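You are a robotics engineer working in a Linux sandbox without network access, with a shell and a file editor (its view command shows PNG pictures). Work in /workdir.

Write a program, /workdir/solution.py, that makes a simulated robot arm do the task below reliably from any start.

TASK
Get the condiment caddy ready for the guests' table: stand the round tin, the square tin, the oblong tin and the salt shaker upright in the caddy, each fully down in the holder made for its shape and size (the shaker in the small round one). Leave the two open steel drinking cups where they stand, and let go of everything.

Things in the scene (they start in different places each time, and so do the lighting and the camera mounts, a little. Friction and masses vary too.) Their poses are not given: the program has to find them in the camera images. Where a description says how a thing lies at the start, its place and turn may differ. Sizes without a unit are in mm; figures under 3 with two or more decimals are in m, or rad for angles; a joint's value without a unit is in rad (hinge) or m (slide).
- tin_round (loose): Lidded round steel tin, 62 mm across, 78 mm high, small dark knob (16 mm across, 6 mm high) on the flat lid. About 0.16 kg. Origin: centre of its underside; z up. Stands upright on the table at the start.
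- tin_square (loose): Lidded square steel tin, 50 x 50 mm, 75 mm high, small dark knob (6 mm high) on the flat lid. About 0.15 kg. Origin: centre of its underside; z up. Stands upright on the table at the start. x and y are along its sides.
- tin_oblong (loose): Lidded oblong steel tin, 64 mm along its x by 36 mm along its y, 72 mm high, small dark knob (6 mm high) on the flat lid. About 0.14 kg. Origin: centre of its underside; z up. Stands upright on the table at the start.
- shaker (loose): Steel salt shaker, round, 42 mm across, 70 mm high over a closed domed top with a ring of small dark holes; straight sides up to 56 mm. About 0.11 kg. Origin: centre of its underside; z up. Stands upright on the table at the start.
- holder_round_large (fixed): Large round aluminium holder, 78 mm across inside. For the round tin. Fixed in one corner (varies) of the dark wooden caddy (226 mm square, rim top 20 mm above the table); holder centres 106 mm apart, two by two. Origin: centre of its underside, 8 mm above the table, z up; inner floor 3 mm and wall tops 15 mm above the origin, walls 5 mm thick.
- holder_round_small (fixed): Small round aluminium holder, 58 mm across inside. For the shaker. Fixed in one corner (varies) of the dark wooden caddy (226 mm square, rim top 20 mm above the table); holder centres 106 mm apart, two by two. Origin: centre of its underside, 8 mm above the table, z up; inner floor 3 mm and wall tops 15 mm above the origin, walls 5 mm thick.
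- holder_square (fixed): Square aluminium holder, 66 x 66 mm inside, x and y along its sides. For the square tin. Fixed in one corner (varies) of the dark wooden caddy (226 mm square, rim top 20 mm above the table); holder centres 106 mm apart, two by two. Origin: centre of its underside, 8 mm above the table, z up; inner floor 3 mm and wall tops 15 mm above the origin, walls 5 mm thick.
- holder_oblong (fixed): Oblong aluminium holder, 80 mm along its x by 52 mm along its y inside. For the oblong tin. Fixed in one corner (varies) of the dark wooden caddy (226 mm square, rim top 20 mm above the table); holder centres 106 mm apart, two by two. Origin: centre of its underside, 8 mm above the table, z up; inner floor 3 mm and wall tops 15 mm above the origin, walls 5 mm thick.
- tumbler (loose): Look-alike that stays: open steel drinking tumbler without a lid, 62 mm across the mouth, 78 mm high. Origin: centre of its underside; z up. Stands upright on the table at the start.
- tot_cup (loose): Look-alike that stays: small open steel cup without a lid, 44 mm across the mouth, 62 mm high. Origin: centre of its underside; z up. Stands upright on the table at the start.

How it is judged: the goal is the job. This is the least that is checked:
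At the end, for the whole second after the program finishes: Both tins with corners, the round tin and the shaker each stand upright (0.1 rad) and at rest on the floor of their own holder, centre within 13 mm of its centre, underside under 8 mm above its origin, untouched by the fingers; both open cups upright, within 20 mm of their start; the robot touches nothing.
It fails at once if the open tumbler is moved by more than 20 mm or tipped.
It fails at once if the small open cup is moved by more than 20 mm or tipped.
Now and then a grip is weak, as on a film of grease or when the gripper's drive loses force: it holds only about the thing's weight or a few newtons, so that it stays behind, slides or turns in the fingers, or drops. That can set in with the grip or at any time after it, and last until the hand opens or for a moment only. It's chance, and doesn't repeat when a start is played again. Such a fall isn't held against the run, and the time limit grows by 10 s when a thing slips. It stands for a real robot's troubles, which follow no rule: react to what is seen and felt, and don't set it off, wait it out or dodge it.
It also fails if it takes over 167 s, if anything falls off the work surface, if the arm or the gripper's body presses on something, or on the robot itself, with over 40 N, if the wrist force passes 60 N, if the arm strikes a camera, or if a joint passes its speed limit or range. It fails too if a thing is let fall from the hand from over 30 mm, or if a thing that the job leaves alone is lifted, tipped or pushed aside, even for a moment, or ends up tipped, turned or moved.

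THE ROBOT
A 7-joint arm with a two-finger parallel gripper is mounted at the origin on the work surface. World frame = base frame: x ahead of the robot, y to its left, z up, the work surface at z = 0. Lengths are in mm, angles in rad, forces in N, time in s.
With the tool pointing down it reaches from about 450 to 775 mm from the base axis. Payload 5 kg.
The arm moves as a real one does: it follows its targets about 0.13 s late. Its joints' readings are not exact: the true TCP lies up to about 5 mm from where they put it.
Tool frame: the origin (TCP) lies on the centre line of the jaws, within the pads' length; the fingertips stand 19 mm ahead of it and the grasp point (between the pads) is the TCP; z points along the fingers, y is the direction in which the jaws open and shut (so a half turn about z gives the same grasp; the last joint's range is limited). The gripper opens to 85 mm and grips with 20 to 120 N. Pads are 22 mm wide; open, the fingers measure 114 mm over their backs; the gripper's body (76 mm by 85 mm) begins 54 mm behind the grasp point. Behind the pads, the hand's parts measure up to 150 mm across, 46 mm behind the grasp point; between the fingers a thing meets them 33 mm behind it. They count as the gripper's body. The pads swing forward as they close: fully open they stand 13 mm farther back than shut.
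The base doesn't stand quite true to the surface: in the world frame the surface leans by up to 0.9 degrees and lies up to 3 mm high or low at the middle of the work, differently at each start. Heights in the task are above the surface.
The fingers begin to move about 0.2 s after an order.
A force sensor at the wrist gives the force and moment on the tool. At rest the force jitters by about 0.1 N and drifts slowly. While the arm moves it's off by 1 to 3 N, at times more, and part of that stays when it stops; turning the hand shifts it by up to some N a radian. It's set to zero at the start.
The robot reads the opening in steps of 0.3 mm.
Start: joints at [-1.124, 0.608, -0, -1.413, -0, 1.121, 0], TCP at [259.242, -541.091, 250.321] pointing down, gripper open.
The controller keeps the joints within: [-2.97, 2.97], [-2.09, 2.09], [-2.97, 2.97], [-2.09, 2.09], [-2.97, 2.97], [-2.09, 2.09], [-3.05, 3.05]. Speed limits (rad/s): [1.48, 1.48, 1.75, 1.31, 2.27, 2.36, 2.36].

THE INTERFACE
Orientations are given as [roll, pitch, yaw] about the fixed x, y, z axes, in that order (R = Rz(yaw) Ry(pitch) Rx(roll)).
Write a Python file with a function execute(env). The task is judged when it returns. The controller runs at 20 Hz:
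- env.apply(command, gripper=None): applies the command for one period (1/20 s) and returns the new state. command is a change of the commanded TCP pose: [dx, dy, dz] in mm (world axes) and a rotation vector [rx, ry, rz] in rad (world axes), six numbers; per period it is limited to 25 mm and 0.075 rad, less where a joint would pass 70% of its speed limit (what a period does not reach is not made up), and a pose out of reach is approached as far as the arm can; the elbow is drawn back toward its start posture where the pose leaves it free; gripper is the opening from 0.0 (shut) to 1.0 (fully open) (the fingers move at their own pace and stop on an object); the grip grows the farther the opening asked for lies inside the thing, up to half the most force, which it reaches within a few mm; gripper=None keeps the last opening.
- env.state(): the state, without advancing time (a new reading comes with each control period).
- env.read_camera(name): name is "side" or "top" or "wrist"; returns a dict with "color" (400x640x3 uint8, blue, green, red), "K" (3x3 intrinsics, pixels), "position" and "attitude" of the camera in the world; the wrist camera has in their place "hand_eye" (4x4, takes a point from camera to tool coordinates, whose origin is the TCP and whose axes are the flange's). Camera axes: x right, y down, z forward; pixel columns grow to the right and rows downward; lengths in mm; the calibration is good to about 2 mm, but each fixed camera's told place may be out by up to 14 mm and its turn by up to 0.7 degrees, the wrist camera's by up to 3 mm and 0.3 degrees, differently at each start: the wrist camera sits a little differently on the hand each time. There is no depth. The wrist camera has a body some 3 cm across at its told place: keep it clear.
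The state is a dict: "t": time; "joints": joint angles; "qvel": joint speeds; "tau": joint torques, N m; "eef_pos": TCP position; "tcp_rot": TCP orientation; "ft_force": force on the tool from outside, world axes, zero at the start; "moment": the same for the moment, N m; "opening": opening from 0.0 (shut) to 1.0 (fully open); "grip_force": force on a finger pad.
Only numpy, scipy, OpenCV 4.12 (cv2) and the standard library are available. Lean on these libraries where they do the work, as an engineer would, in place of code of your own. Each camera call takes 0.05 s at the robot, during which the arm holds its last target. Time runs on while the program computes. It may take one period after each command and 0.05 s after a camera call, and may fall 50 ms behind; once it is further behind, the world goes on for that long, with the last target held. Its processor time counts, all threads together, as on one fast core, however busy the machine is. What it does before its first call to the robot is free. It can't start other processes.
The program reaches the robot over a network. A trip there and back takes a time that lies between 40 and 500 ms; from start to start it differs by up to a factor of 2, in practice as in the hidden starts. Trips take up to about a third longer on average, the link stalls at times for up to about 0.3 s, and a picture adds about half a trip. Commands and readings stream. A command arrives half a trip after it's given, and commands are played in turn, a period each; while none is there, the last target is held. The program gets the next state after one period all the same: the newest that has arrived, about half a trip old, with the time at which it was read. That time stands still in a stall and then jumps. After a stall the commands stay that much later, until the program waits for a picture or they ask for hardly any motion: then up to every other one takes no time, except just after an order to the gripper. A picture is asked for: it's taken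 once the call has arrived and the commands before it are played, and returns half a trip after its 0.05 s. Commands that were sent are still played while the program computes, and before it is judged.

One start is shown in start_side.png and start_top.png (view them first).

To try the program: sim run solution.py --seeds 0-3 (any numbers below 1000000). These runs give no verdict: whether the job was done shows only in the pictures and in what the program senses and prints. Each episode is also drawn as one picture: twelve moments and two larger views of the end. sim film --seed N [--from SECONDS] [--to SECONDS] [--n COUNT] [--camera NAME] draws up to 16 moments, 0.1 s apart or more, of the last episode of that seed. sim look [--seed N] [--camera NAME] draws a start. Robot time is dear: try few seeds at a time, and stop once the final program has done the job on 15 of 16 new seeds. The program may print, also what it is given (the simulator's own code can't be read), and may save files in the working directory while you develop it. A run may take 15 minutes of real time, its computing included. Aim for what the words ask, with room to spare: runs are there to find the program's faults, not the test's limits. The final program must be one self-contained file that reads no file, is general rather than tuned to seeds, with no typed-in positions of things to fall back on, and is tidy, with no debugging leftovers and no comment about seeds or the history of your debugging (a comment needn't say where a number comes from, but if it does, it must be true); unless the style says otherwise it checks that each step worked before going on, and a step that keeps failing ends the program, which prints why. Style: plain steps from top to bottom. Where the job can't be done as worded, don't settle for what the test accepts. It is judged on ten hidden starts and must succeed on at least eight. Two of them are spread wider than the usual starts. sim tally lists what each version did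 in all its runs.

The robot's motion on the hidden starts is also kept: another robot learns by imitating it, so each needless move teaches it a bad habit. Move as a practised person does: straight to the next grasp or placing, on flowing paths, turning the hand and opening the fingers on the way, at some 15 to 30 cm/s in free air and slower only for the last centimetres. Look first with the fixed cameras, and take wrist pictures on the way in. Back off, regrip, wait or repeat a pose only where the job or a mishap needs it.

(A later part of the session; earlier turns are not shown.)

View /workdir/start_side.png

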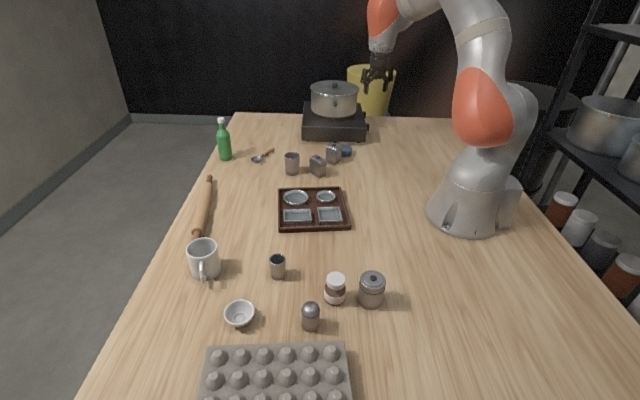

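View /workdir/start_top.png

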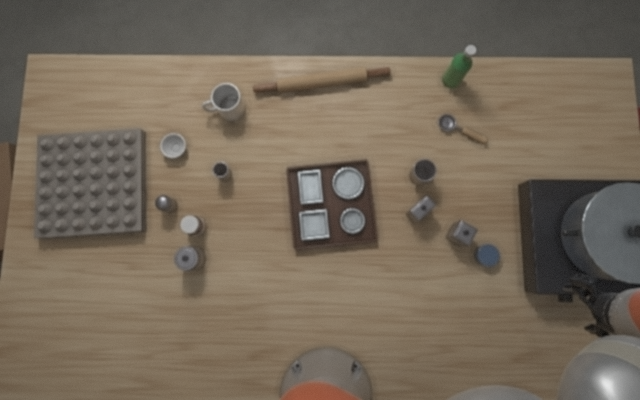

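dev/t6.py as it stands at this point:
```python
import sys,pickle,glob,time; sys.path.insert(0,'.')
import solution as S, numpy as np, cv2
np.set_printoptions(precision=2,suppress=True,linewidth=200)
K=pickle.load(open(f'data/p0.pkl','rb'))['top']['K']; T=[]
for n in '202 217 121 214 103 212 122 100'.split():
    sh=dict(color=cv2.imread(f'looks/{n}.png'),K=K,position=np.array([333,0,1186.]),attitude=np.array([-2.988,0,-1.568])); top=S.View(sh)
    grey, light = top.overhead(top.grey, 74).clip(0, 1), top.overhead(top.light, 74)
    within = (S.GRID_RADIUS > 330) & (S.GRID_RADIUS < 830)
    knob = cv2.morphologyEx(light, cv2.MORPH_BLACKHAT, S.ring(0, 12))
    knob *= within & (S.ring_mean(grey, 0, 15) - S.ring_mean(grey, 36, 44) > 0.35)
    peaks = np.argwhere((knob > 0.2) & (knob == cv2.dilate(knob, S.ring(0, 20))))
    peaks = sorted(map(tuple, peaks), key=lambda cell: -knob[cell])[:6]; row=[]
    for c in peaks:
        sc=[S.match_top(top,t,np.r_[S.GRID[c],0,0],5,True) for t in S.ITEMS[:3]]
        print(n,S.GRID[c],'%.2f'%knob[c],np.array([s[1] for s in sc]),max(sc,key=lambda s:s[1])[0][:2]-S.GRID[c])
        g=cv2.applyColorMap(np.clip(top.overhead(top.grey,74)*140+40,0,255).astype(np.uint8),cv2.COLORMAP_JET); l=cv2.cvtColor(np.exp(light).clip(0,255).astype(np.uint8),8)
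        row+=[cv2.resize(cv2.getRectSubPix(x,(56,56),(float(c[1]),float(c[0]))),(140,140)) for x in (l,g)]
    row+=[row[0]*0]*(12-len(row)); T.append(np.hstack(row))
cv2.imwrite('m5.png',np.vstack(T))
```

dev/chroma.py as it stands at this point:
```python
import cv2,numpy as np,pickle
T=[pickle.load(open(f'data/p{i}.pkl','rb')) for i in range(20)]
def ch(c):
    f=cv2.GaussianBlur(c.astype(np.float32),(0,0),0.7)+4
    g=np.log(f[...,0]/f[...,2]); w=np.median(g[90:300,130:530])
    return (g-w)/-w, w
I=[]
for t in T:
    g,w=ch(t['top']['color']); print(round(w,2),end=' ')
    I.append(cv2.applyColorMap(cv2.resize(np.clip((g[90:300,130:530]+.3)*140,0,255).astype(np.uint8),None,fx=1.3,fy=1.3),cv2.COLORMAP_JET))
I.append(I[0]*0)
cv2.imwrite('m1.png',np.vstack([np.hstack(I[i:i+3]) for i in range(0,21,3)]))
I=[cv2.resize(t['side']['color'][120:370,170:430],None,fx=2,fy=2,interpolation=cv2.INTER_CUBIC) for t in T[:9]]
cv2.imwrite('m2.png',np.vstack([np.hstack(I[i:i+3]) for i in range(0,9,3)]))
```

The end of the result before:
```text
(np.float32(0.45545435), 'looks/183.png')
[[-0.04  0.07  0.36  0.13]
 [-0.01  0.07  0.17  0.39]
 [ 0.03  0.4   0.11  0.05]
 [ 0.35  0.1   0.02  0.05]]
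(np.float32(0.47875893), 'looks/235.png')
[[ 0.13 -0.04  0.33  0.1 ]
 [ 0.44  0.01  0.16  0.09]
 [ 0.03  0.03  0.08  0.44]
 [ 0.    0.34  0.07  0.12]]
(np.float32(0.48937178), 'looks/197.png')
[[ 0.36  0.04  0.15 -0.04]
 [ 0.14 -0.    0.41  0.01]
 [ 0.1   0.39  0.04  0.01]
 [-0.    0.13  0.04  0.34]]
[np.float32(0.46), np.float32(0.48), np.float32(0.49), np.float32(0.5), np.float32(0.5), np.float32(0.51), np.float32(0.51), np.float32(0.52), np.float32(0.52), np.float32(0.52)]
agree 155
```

```bash
cd /workdir; python3 -c "
import sys,glob,pickle,cv2,numpy as np; sys.path.insert(0,'dev'); import solution as S, v3
K=pickle.load(open(f'data/p0.pkl','rb'))['top']['K']; n=0
for sh in [dict(color=cv2.imread(f),K=K,position=np.array([333,0,1186.]),attitude=np.array([-2.988,0,-1.568])) for f in glob.glob('looks/*')]+[pickle.load(open(f'data/p{i}.pkl','rb'))['top'] for i in range(20)]:
  a=S.find_caddy(S.View(sh))[1]; b=v3.find_caddy(v3.View(sh))[1]; n+=np.allclose(np.array(list(a.values()))[:,:2],np.array(list(b.values()))[:,:2])
print('same corners',n)"; sed -n '1,345p' solution.py
```

```text
same corners 200
"""Stand three tins and a salt shaker in their holders in the condiment caddy.

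The top camera gives rough places; one wrist picture above each thing and one
above its holder give exact ones. Steel tops are found by being grey where the
wood is brown. Things are held lightly and set down by touch.

A pose is [x, y, z, yaw] in mm and rad; the hand always points down.
"""
from dataclasses import dataclass
from itertools import combinations

import cv2
import numpy as np
from scipy import ndimage
from scipy.optimize import least_squares, linear_sum_assignment
from scipy.spatial.transform import Rotation

cv2.setNumThreads(1)


@dataclass(frozen=True)
class Item:
    name: str
    size: tuple      # along its x and y
    period: float    # turn after which it looks the same; 0 if round
    grip_z: float    # height of the grasp point above its underside
    squeeze: float   # how far inside it the jaws are sent, for a grip of some 8 N
    top: tuple       # size of its grey top as seen from above
    top_z: float     # height of that outline


ROUND = Item("round tin", (62, 62), 0.0, 61, 0.6, (61.5, 61.5), 74.5)
SQUARE = Item("square tin", (50, 50), np.pi / 2, 58, 0.4, (49, 49), 73.5)
OBLONG = Item("oblong tin", (64, 36), np.pi, 55, 0.4, (63.3, 35.3), 71.3)
SHAKER = Item("shaker", (42, 42), 0.0, 47, 0.6, (33, 33), 65)
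ITEMS = (ROUND, SQUARE, OBLONG, SHAKER)
SHAKER_RIM = ((43.5, 43.5), True, 52)    # outline of its dome as seen from above

PERIOD = 0.05
FULL_OPENING = 85.0
FINGER_GAP = 9.0      # room on each side of a thing as the fingers come down
FAST, BRISK, SLOW = 280.0, 200.0, 75.0    # mm/s
CLEAR_Z = 140.0       # with the TCP this high the fingertips pass over everything
LOOK_Z = 160.0        # TCP height for a close look at one thing
SURVEY_Z = 255.0      # TCP height for a wide look
CARRY = 118.0         # underside of a carried thing above the table
FLOOR_Z, WALL_Z = 11.0, 23.0   # holders' floors and wall tops above the table
LEAD = 1.6            # how far a command may run ahead of the arm when feeling for contact
ATTEMPTS = 5

# Cells of the overhead map; it covers the table within the arm's reach.
CELL = 2.0
GRID = np.stack(np.meshgrid(np.arange(150, 900, CELL), np.arange(-620, 620, CELL), indexing="ij"), -1)
GRID_RADIUS = np.linalg.norm(GRID, axis=2)


class Failure(Exception):
    """A step that keeps failing; the text says why."""


# ---------------------------------------------------------------- geometry

def turn(yaw):
    c, s = np.cos(yaw), np.sin(yaw)
    return np.array([[c, -s, 0], [s, c, 0], [0, 0, 1]])


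def placed(pose, points):
    """World coordinates of points given in the frame of a pose."""
    return points @ turn(pose[3]).T + pose[:3]


def up(pose, height):
    return pose + [0, 0, height, 0]


def at_height(pose, z):
    return np.r_[pose[:2], z, pose[3]]


def distance(a, b):
    return np.linalg.norm(a[..., :2] - b[..., :2], axis=-1)


def bearing(pose):
    return np.arctan2(pose[..., 1], pose[..., 0])


def nearest_turn(yaw, target, period):
    """Of all the yaws that look like `yaw`, the one nearest to `target`."""
    return target if period == 0 else yaw + period * np.round((target - yaw) / period)


def hand_pose(pose, yaw, period):
    """`pose` with the like-looking yaw nearest to `yaw` that the last joint can reach."""
    limit = 2.6 - period / 2
    yaw = np.clip(yaw, bearing(pose) - limit, bearing(pose) + limit)
    return np.r_[pose[:3], nearest_turn(pose[3], yaw, period)]


def outline(size, is_round, z, count=48):
    """Points and outward normals of a level circle or rectangle."""
    a, b = np.array(size) / 2
    if is_round:
        angles = np.arange(count) * 2 * np.pi / count
        normals = np.c_[np.cos(angles), np.sin(angles), np.zeros(count)]
        return normals * a + [0, 0, z], normals
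    side = np.array([[1, s, 0] for s in np.linspace(-0.8, 0.8, count // 4)])
    quarters = [turn(k * np.pi / 2) for k in range(4)]
    points = np.vstack([side @ q.T for q in quarters]) * [a, b, 1] + [0, 0, z]
    return points, np.repeat([q[:, 0] for q in quarters], len(side), axis=0)


def top_outline(item):
    return outline(item.top, item.period == 0, item.top_z)


def holder_outline(item, holder):
    """Outer edge of the holder's wall tops in the caddy's frame (8 mm play, 5 mm wall)."""
    points, normals = outline(np.add(item.size, 26), item.period == 0, WALL_Z, 40)
    return placed(holder, points), normals @ turn(holder[3]).T


# ------------------------------------------------------------------ vision

class View:
    """A picture with its camera's pose. Wrist pictures need the robot's state."""

    def __init__(self, shot, state=None):
        self.K = shot["K"]
        if state is None:
            self.R = Rotation.from_euler("xyz", shot["attitude"]).as_matrix()
            self.origin = np.asarray(shot["position"])
        else:
            tool = Rotation.from_euler("xyz", state["tcp_rot"]).as_matrix()
            self.R = tool @ shot["hand_eye"][:3, :3]
            self.origin = state["eef_pos"] + tool @ shot["hand_eye"][:3, 3]
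        colour = shot["color"].astype(np.float32) + 5
        blue, _, red = cv2.split(cv2.GaussianBlur(colour, (0, 0), 0.6 if state is None else 1.2))
        brown = cv2.log(red / blue)
        wood = float(np.clip(np.percentile(brown[60:240:4, 100:540:4], 60), 0.2, 0.45))
        self.grey = 1 - brown / wood    # 0 on wood, lit or shaded, and 1 on steel tops
        nearby = cv2.dilate(cv2.blur(self.grey, (3, 3)), np.ones((9, 9))).clip(0.75, 1.25)
        self.steel = np.clip((self.grey / nearby - 0.4) / 0.25, 0, 1)    # 0 or 1, changing at the edge of a top
        self.tint = blue - red          # its edges don't shift with brightness
        self.light = cv2.log(cv2.GaussianBlur(colour[..., 1], (0, 0), 0.7))

    def project(self, points):
        q = (points - self.origin) @ (self.R @ self.K.T)
        return q[..., :2] / q[..., 2:]

    def sample(self, image, points):
        """Values of `image` at rows of world points; NaN outside the picture."""
        pixels = self.project(points).astype(np.float32)
        return cv2.remap(image, pixels, None, cv2.INTER_LINEAR, borderValue=np.nan)

    def overhead(self, image, z):
        """`image` on the map's cells, true to scale at height z."""
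        return np.nan_to_num(self.sample(image, np.dstack([GRID, np.full(GRID.shape[:2], z)])))


def step_across(view, image, model, pose, shifts, gap):
    """For each shift of the pose: `image` just inside the outline less just outside it."""
    points, normals = model
    inside, outside = (view.sample(image, placed(pose, points + d * normals) + shifts[:, None]) for d in (-gap, gap))
    return np.nan_to_num(inside - outside)


def shifts_within(reach, step=2.5):
    steps = step * np.arange(-(reach // step), reach // step + 1)
    shifts = np.stack(np.meshgrid(steps, steps, [0.0]), -1).reshape(-1, 3)
    return shifts[np.linalg.norm(shifts, axis=1) <= reach]


def all_round(steps):
    """Mean over an outline without its best quarter: high only if the step is there all round."""
    return np.sort(steps, axis=1)[:, :steps.shape[1] * 3 // 4].mean(1)


def rim_contrast(view, pose, shifts, gap):
    """For each shift of the pose: how sharply the shaker's rim shows, from 0 to 1."""
    return np.minimum(abs(step_across(view, view.light, outline(*SHAKER_RIM), pose, shifts, gap)) / 0.25, 1).mean(1)


def match_top(view, item, guess, reach, any_turn=False, avoid=()):
    """The pose near `guess` that looks most like the item's top, and a score of up to 1."""
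    shifts = shifts_within(reach, min(reach / 5, 2.5))
    for other in avoid:
        shifts = shifts[distance(guess[:3] + shifts, other) > 30]
    if item is SHAKER:    # the dome is bright in the middle and dark toward its sharp rim
        dome = all_round(step_across(view, view.light, outline((26, 26), True, 64, 12), guess, shifts, 6))
        mark, gap = np.clip(dome / 0.2, -1, 1) * rim_contrast(view, guess, shifts, 2), 4
    else:                 # the knob is darker than the lid
        knob = all_round(-step_across(view, view.light, outline((14, 14), True, item.top_z + 8, 12), guess, shifts, 4.5))
        mark, gap = np.clip(knob / 0.33, -1, 1), 2.5
    scores = 0.4 * mark - 0.08 * (np.linalg.norm(shifts, axis=1) / reach) ** 2
    likely = np.argsort(scores)[-400:]
    shifts, scores = shifts[likely], scores[likely]
    best = (guess, -np.inf)
    for yaw in np.arange(0, item.period - 0.01, np.pi / 24) if any_turn and item.period else [0]:
        pose = guess + [0, 0, 0, yaw]
        total = scores + 0.6 * step_across(view, view.steel, top_outline(item), pose, shifts, gap).mean(1)
        if total.max() > best[1]:
            best = (pose + np.r_[shifts[total.argmax()], 0], total.max())
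    return best


def grey_edges(view, rays):
    """Where along each ray grey gives way to wood, and whether it does."""
    grey, tint = view.sample(view.grey, rays), view.sample(view.tint, rays)
    middle = (tint[:, :4] + tint[:, -4:]).mean(1, keepdims=True) / 2
    edge = np.minimum((tint > middle).sum(1), rays.shape[1] - 1)
    return edge, (grey[:, :4] - grey[:, -4:]).mean(1) > 0.4


def light_edges(view, rays):
    """Where along each ray the brightness changes most, and whether that is inside the ray."""
    edge = np.nan_to_num(abs(np.gradient(view.sample(view.light, rays), axis=1))).argmax(1)
    return edge, (edge > 0) & (edge < rays.shape[1] - 1)


def fit_outline(view, model, pose, prior, spread, find_edges=grey_edges, reaches=(5, 4)):
    """Fit an outline to the picture's edges. Returns the pose and the share of it that was seen."""
    points, normals = model
    for reach in reaches:
        rays = placed(pose, points[:, None] + np.linspace(-reach, reach, 33)[:, None] * normals[:, None])
        edge, good = find_edges(view, rays)
        seen = view.project(rays[good, edge[good]])
        tangents = np.cross([0, 0, 1], normals[good])
        along = view.project(placed(pose, points[good] + tangents)) - view.project(placed(pose, points[good]))
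        across = along[:, ::-1] * [1, -1] / np.linalg.norm(along, axis=1, keepdims=True)

        def misfit(p):
            return np.r_[((view.project(placed(p, points[good])) - seen) * across).sum(1), (p - prior) / spread]

        fit = least_squares(misfit, pose, loss="soft_l1", f_scale=0.5, x_scale=[1, 1, 3, 0.02], max_nfev=25)
        pose = fit.x
    return pose, (abs(fit.fun[:-4]) < 1.5).sum() / len(points)


def measure_item(view, item, guess, reach):
    """Exact pose of an item standing on the table, from the wrist; None if it isn't there."""
    rough, score = match_top(view, item, guess, reach)
    spread = np.array([30, 30, 8, 0.3 if item.period else 0.001])
    if item is SHAKER:    # its grey cap fades out, so the sharp rim of the dome is fitted instead
        shifts = shifts_within(8, 1.0)
        start = rough + np.r_[shifts[rim_contrast(view, rough, shifts, 1).argmax()], 0]
        pose, share = fit_outline(view, outline(*SHAKER_RIM), start, rough, spread, light_edges, (2.5, 2))
    else:
        pose, share = fit_outline(view, top_outline(item), rough, rough, spread)
    return pose if score > 0.5 and share > 0.55 and abs(pose[2] - guess[2]) < 18 else None


def measure_slide(view, item, pose):
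    """At most how far a held item has slid down in the fingers from `pose`; 0 if it hasn't."""
    slides = np.arange(-4, 33, 4)
    scores = [match_top(view, item, up(pose, -slide), 3)[1] for slide in slides]
    return slides[np.argmax(scores)] + 3 if max(scores) > max(scores[:3]) + 0.15 else 0


def ring(inner, outer):
    """The map cells between two radii in mm, as a filter kernel."""
    steps = CELL * np.arange(-(outer // CELL), outer // CELL + 1)
    radius = np.hypot(*np.meshgrid(steps, steps))
    return ((radius >= inner) & (radius <= outer)).astype(np.uint8)


def ring_mean(image, inner, outer):
    kernel = ring(inner, outer)
    return cv2.filter2D(image, -1, kernel / kernel.sum())


def depth(mask):
    """Each map cell's distance in mm from the nearest cell outside `mask`."""
    return cv2.distanceTransform(mask.astype(np.uint8), cv2.DIST_L2, 5) * CELL


def find_items(top):
    """Rough poses of the four items from the top camera."""
    grey, light = top.overhead(top.grey, 74).clip(0, 1), top.overhead(top.light, 74)
    within = (GRID_RADIUS > 330) & (GRID_RADIUS < 830)

    # A tin is a patch of grey with a dark knob in its middle; its outline tells which.
    patch = (ring_mean(grey, 0, 30) - ring_mean(grey, 38, 44)) * within
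    peaks = np.argwhere((patch > 0.25) & (patch == cv2.dilate(patch, ring(0, 24))))
    peaks = sorted(map(tuple, peaks), key=lambda cell: -patch[cell])[:20]
    tins = (ROUND, SQUARE, OBLONG)
    matches = [[match_top(top, tin, np.r_[GRID[cell], 0, 0], 8, any_turn=True) for cell in peaks] for tin in tins]
    scores = np.array([[score for _, score in row] for row in matches]).reshape(len(tins), -1)
    poses = {tins[i]: matches[i][j][0] for i, j in zip(*linear_sum_assignment(-scores)) if scores[i, j] > 0.5}

    # The shaker is a small grey cap, brighter in the middle (unlike a cup), with no handle (unlike a scoop).
    cap = ring_mean(grey, 0, 13) - ring_mean(grey, 19, 25)
    dome = ring_mean(light, 0, 9) - ring_mean(light, 14, 19)
    handle = cv2.dilate(grey, ring(27, 33))
    shaker = (cap + 2 * np.minimum(dome, 0.2) - 0.6 * np.minimum(handle, 0.6)) * within
    shaker *= cap == cv2.dilate(cap, ring(0, 20))
    if shaker.max() > 0.45:
        poses[SHAKER] = np.r_[GRID.reshape(-1, 2)[shaker.argmax()], 0, 0]

    for item in ITEMS:
        if item not in poses:
            raise Failure(f"the top camera does not show the {item.name}")
    return poses


def find_caddy(top):
    """Rough pose of the caddy, and each item's holder in the caddy's frame."""
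    light = top.overhead(top.light, WALL_Z)
    steel = (top.overhead(top.grey, WALL_Z) > 0.6) & (light > cv2.blur(light, (41, 41)) - 0.2)
    cores = (depth(ndimage.binary_fill_holes(steel)) > 22).astype(np.uint8)
    centres = GRID[0, 0] + CELL * cv2.connectedComponentsWithStats(cores)[3][1:, ::-1]

    def off_square(four):
        sides = sorted(distance(a, b) for a, b in combinations(four, 2))
        return abs(np.subtract(sides, [106, 106, 106, 106, 150, 150])).max()

    four = min(combinations(centres, 4), key=off_square, default=None)
    if four is None or off_square(four) > 12:
        raise Failure("the top camera does not show the caddy's four holders")
    centre = np.mean(four, axis=0)
    caddy = np.r_[centre, 0, np.angle(-np.sum(((four - centre) @ [1, 1j]) ** 4)) / 4]

    def contrast(item, holder):
        points, normals = holder_outline(item, holder)
        blurred = (points + 2 * normals, normals)    # bright things look a little larger
        return all_round(step_across(top, top.light, blurred, caddy, shifts_within(2.5), 3)).max()

    corners = [(x, y) for x in (-53, 53) for y in (-53, 53)]
    options = [[max((np.r_[corner, 0, yaw] for yaw in (0, np.pi / 2)), key=lambda holder: contrast(item, holder))
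                for corner in corners] for item in ITEMS]
    scores = np.array([[contrast(item, holder) for holder in row] for item, row in zip(ITEMS, options)])
    return caddy, {ITEMS[i]: options[i][j] for i, j in zip(*linear_sum_assignment(-scores))}


# ------------------------------------------------------------------- scene

@dataclass(frozen=True)
class Grip:
    yaw: float      # of the hand
    twist: float    # the hand's yaw less the item's
    width: float    # of the item between the pads
    room: float     # left beside the fingers
```

```bash
cd /workdir; for s in 140 183 131; do sim run solution.py --seeds $s & done; wait; sim tally | tail -3
```

```text
seed 140: ran (39.91 s, 0.32 s of it while the program computed)
  peaks (forces smoothed over 0.04 s; joint_speed as a share of its limit): {'wrist_N': 17.75, 'joint_speed': 0.54}
  printed:
    All four stand in their holders.
seed 183: ran (40.24 s, 0.33 s of it while the program computed)
  peaks (forces smoothed over 0.04 s; joint_speed as a share of its limit): {'wrist_N': 20.48, 'joint_speed': 0.44}
  printed:
    All four stand in their holders.
seed 140 drawn, picture: /workdir/pics/film_56_140.png
1 run
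seed 131: ran (39.83 s, 0.29 s of it while the program computed)
  peaks (forces smoothed over 0.04 s; joint_speed as a share of its limit): {'wrist_N': 17.02, 'joint_speed': 0.45}
  printed:
    All four stand in their holders.
seed 183 drawn, picture: /workdir/pics/film_57_183.png
1 run
seed 131 drawn, picture: /workdir/pics/film_58_131.png
1 run
version 10, dev/logged.py: 6 runs, on seeds 14-19; peak wrist force 28 N, highest fall 0 mm, largest shift of a thing to be left alone 0 mm
version 11, solution.py: 8 runs, on seeds 1000-1007; peak wrist force 33 N, highest fall 0 mm, largest shift of a thing to be left alone 0 mm
version 12, solution.py as it stands: 3 runs, on seeds 131,140,183; peak wrist force 20 N, highest fall 0 mm, largest shift of a thing to be left alone 0 mm
```

```bash
cd /workdir; (sim run solution.py --seeds 2000-2007; sim run solution.py --seeds 2008-2015) | grep -v drawn | grep -v printed: | sed 's/(forces.*limit)//'; sim tally | tail -1; python3 -c "
import cv2,glob,numpy as np
F=sorted(glob.glob('pics/film_*_20[01][0-9].png'),key=lambda f:f[-8:]); I=[cv2.resize(cv2.imread(f)[675:,:600],(480,360)) for f in F]; print(len(I))
cv2.imwrite('m5.png',np.vstack([np.hstack(I[i:i+4]) for i in range(0,16,4)]))"
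```

View /workdir/m5.png

```text
seed 2000: ran (39.35 s, 0.29 s of it while the program computed)
  peaks : {'wrist_N': 30.93, 'joint_speed': 0.53}
    All four stand in their holders.
seed 2001: ran (43.25 s, 0.33 s of it while the program computed)
  peaks : {'wrist_N': 25.96, 'joint_speed': 0.56}
    All four stand in their holders.
seed 2002: ran (41.22 s, 0.3 s of it while the program computed)
  peaks : {'wrist_N': 22.72, 'joint_speed': 0.57}
    All four stand in their holders.
seed 2003: ran (39.75 s, 0.32 s of it while the program computed)
  peaks : {'wrist_N': 22.43, 'joint_speed': 0.52}
    All four stand in their holders.
seed 2004: ran (43.73 s, 0.33 s of it while the program computed)
  peaks : {'wrist_N': 22.66, 'joint_speed': 0.57}
    All four stand in their holders.
seed 2005: ran (42.29 s, 0.33 s of it while the program computed)
  peaks : {'wrist_N': 26.59, 'joint_speed': 0.44}
    All four stand in their holders.
seed 2006: ran (44.17 s, 0.34 s of it while the program computed)
  peaks : {'wrist_N': 26.64, 'joint_speed': 0.55}
    All four stand in their holders.
seed 2007: ran (43.4 s, 0.33 s of it while the program computed)
  peaks : {'wrist_N': 22.59, 'joint_speed': 0.55}
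    All four stand in their holders.
8 run
seed 2008: ran (41.67 s, 0.33 s of it while the program computed)
  peaks : {'wrist_N': 21.44, 'joint_speed': 0.55}
    All four stand in their holders.
seed 2009: ran (40.58 s, 0.32 s of it while the program computed)
  peaks : {'wrist_N': 26.61, 'joint_speed': 0.57}
    All four stand in their holders.
seed 2010: ran (45.94 s, 0.34 s of it while the program computed)
  peaks : {'wrist_N': 19.05, 'joint_speed': 0.57}
    All four stand in their holders.
seed 2011: ran (42.09 s, 0.33 s of it while the program computed)
  peaks : {'wrist_N': 19.0, 'joint_speed': 0.49}
    All four stand in their holders.
seed 2012: ran (40.86 s, 0.33 s of it while the program computed)
  peaks : {'wrist_N': 34.04, 'joint_speed': 0.57}
    All four stand in their holders.
seed 2013: ran (39.55 s, 0.35 s of it while the program computed)
  peaks : {'wrist_N': 18.37, 'joint_speed': 0.57}
    All four stand in their holders.
seed 2014: ran (41.29 s, 0.29 s of it while the program computed)
  peaks : {'wrist_N': 36.77, 'joint_speed': 0.55}
    All four stand in their holders.
seed 2015: ran (41.16 s, 0.33 s of it while the program computed)
  peaks : {'wrist_N': 20.05, 'joint_speed': 0.58}
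    All four stand in their holders.
8 run
version 12, solution.py as it stands: 19 runs, on seeds 131,140,183,2000-2015; peak wrist force 37 N, highest fall 0 mm, largest shift of a thing to be left alone 0 mm
16
```

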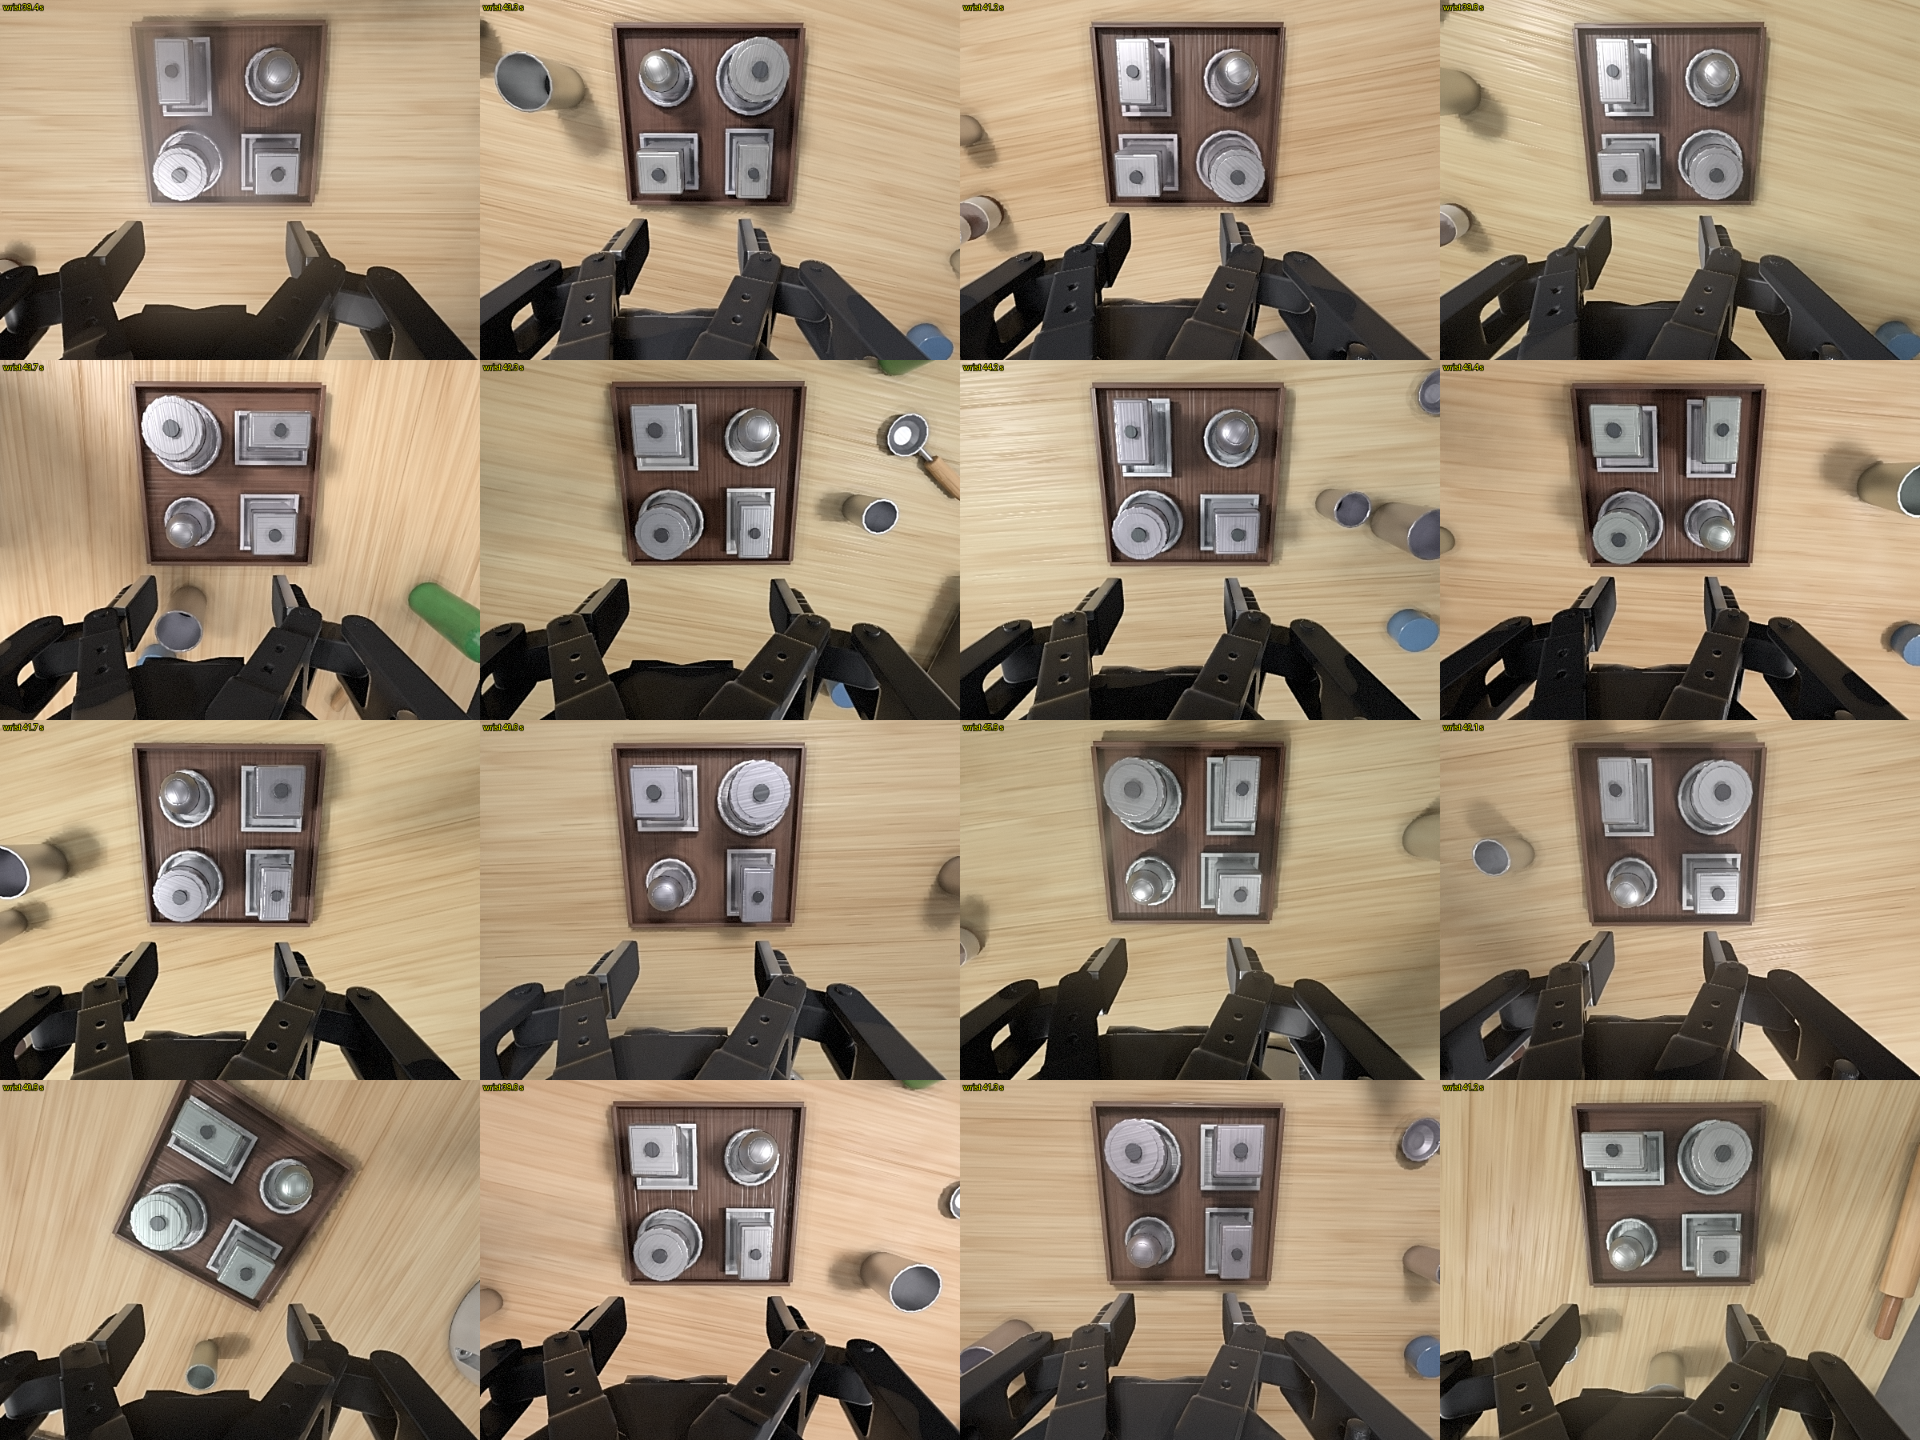

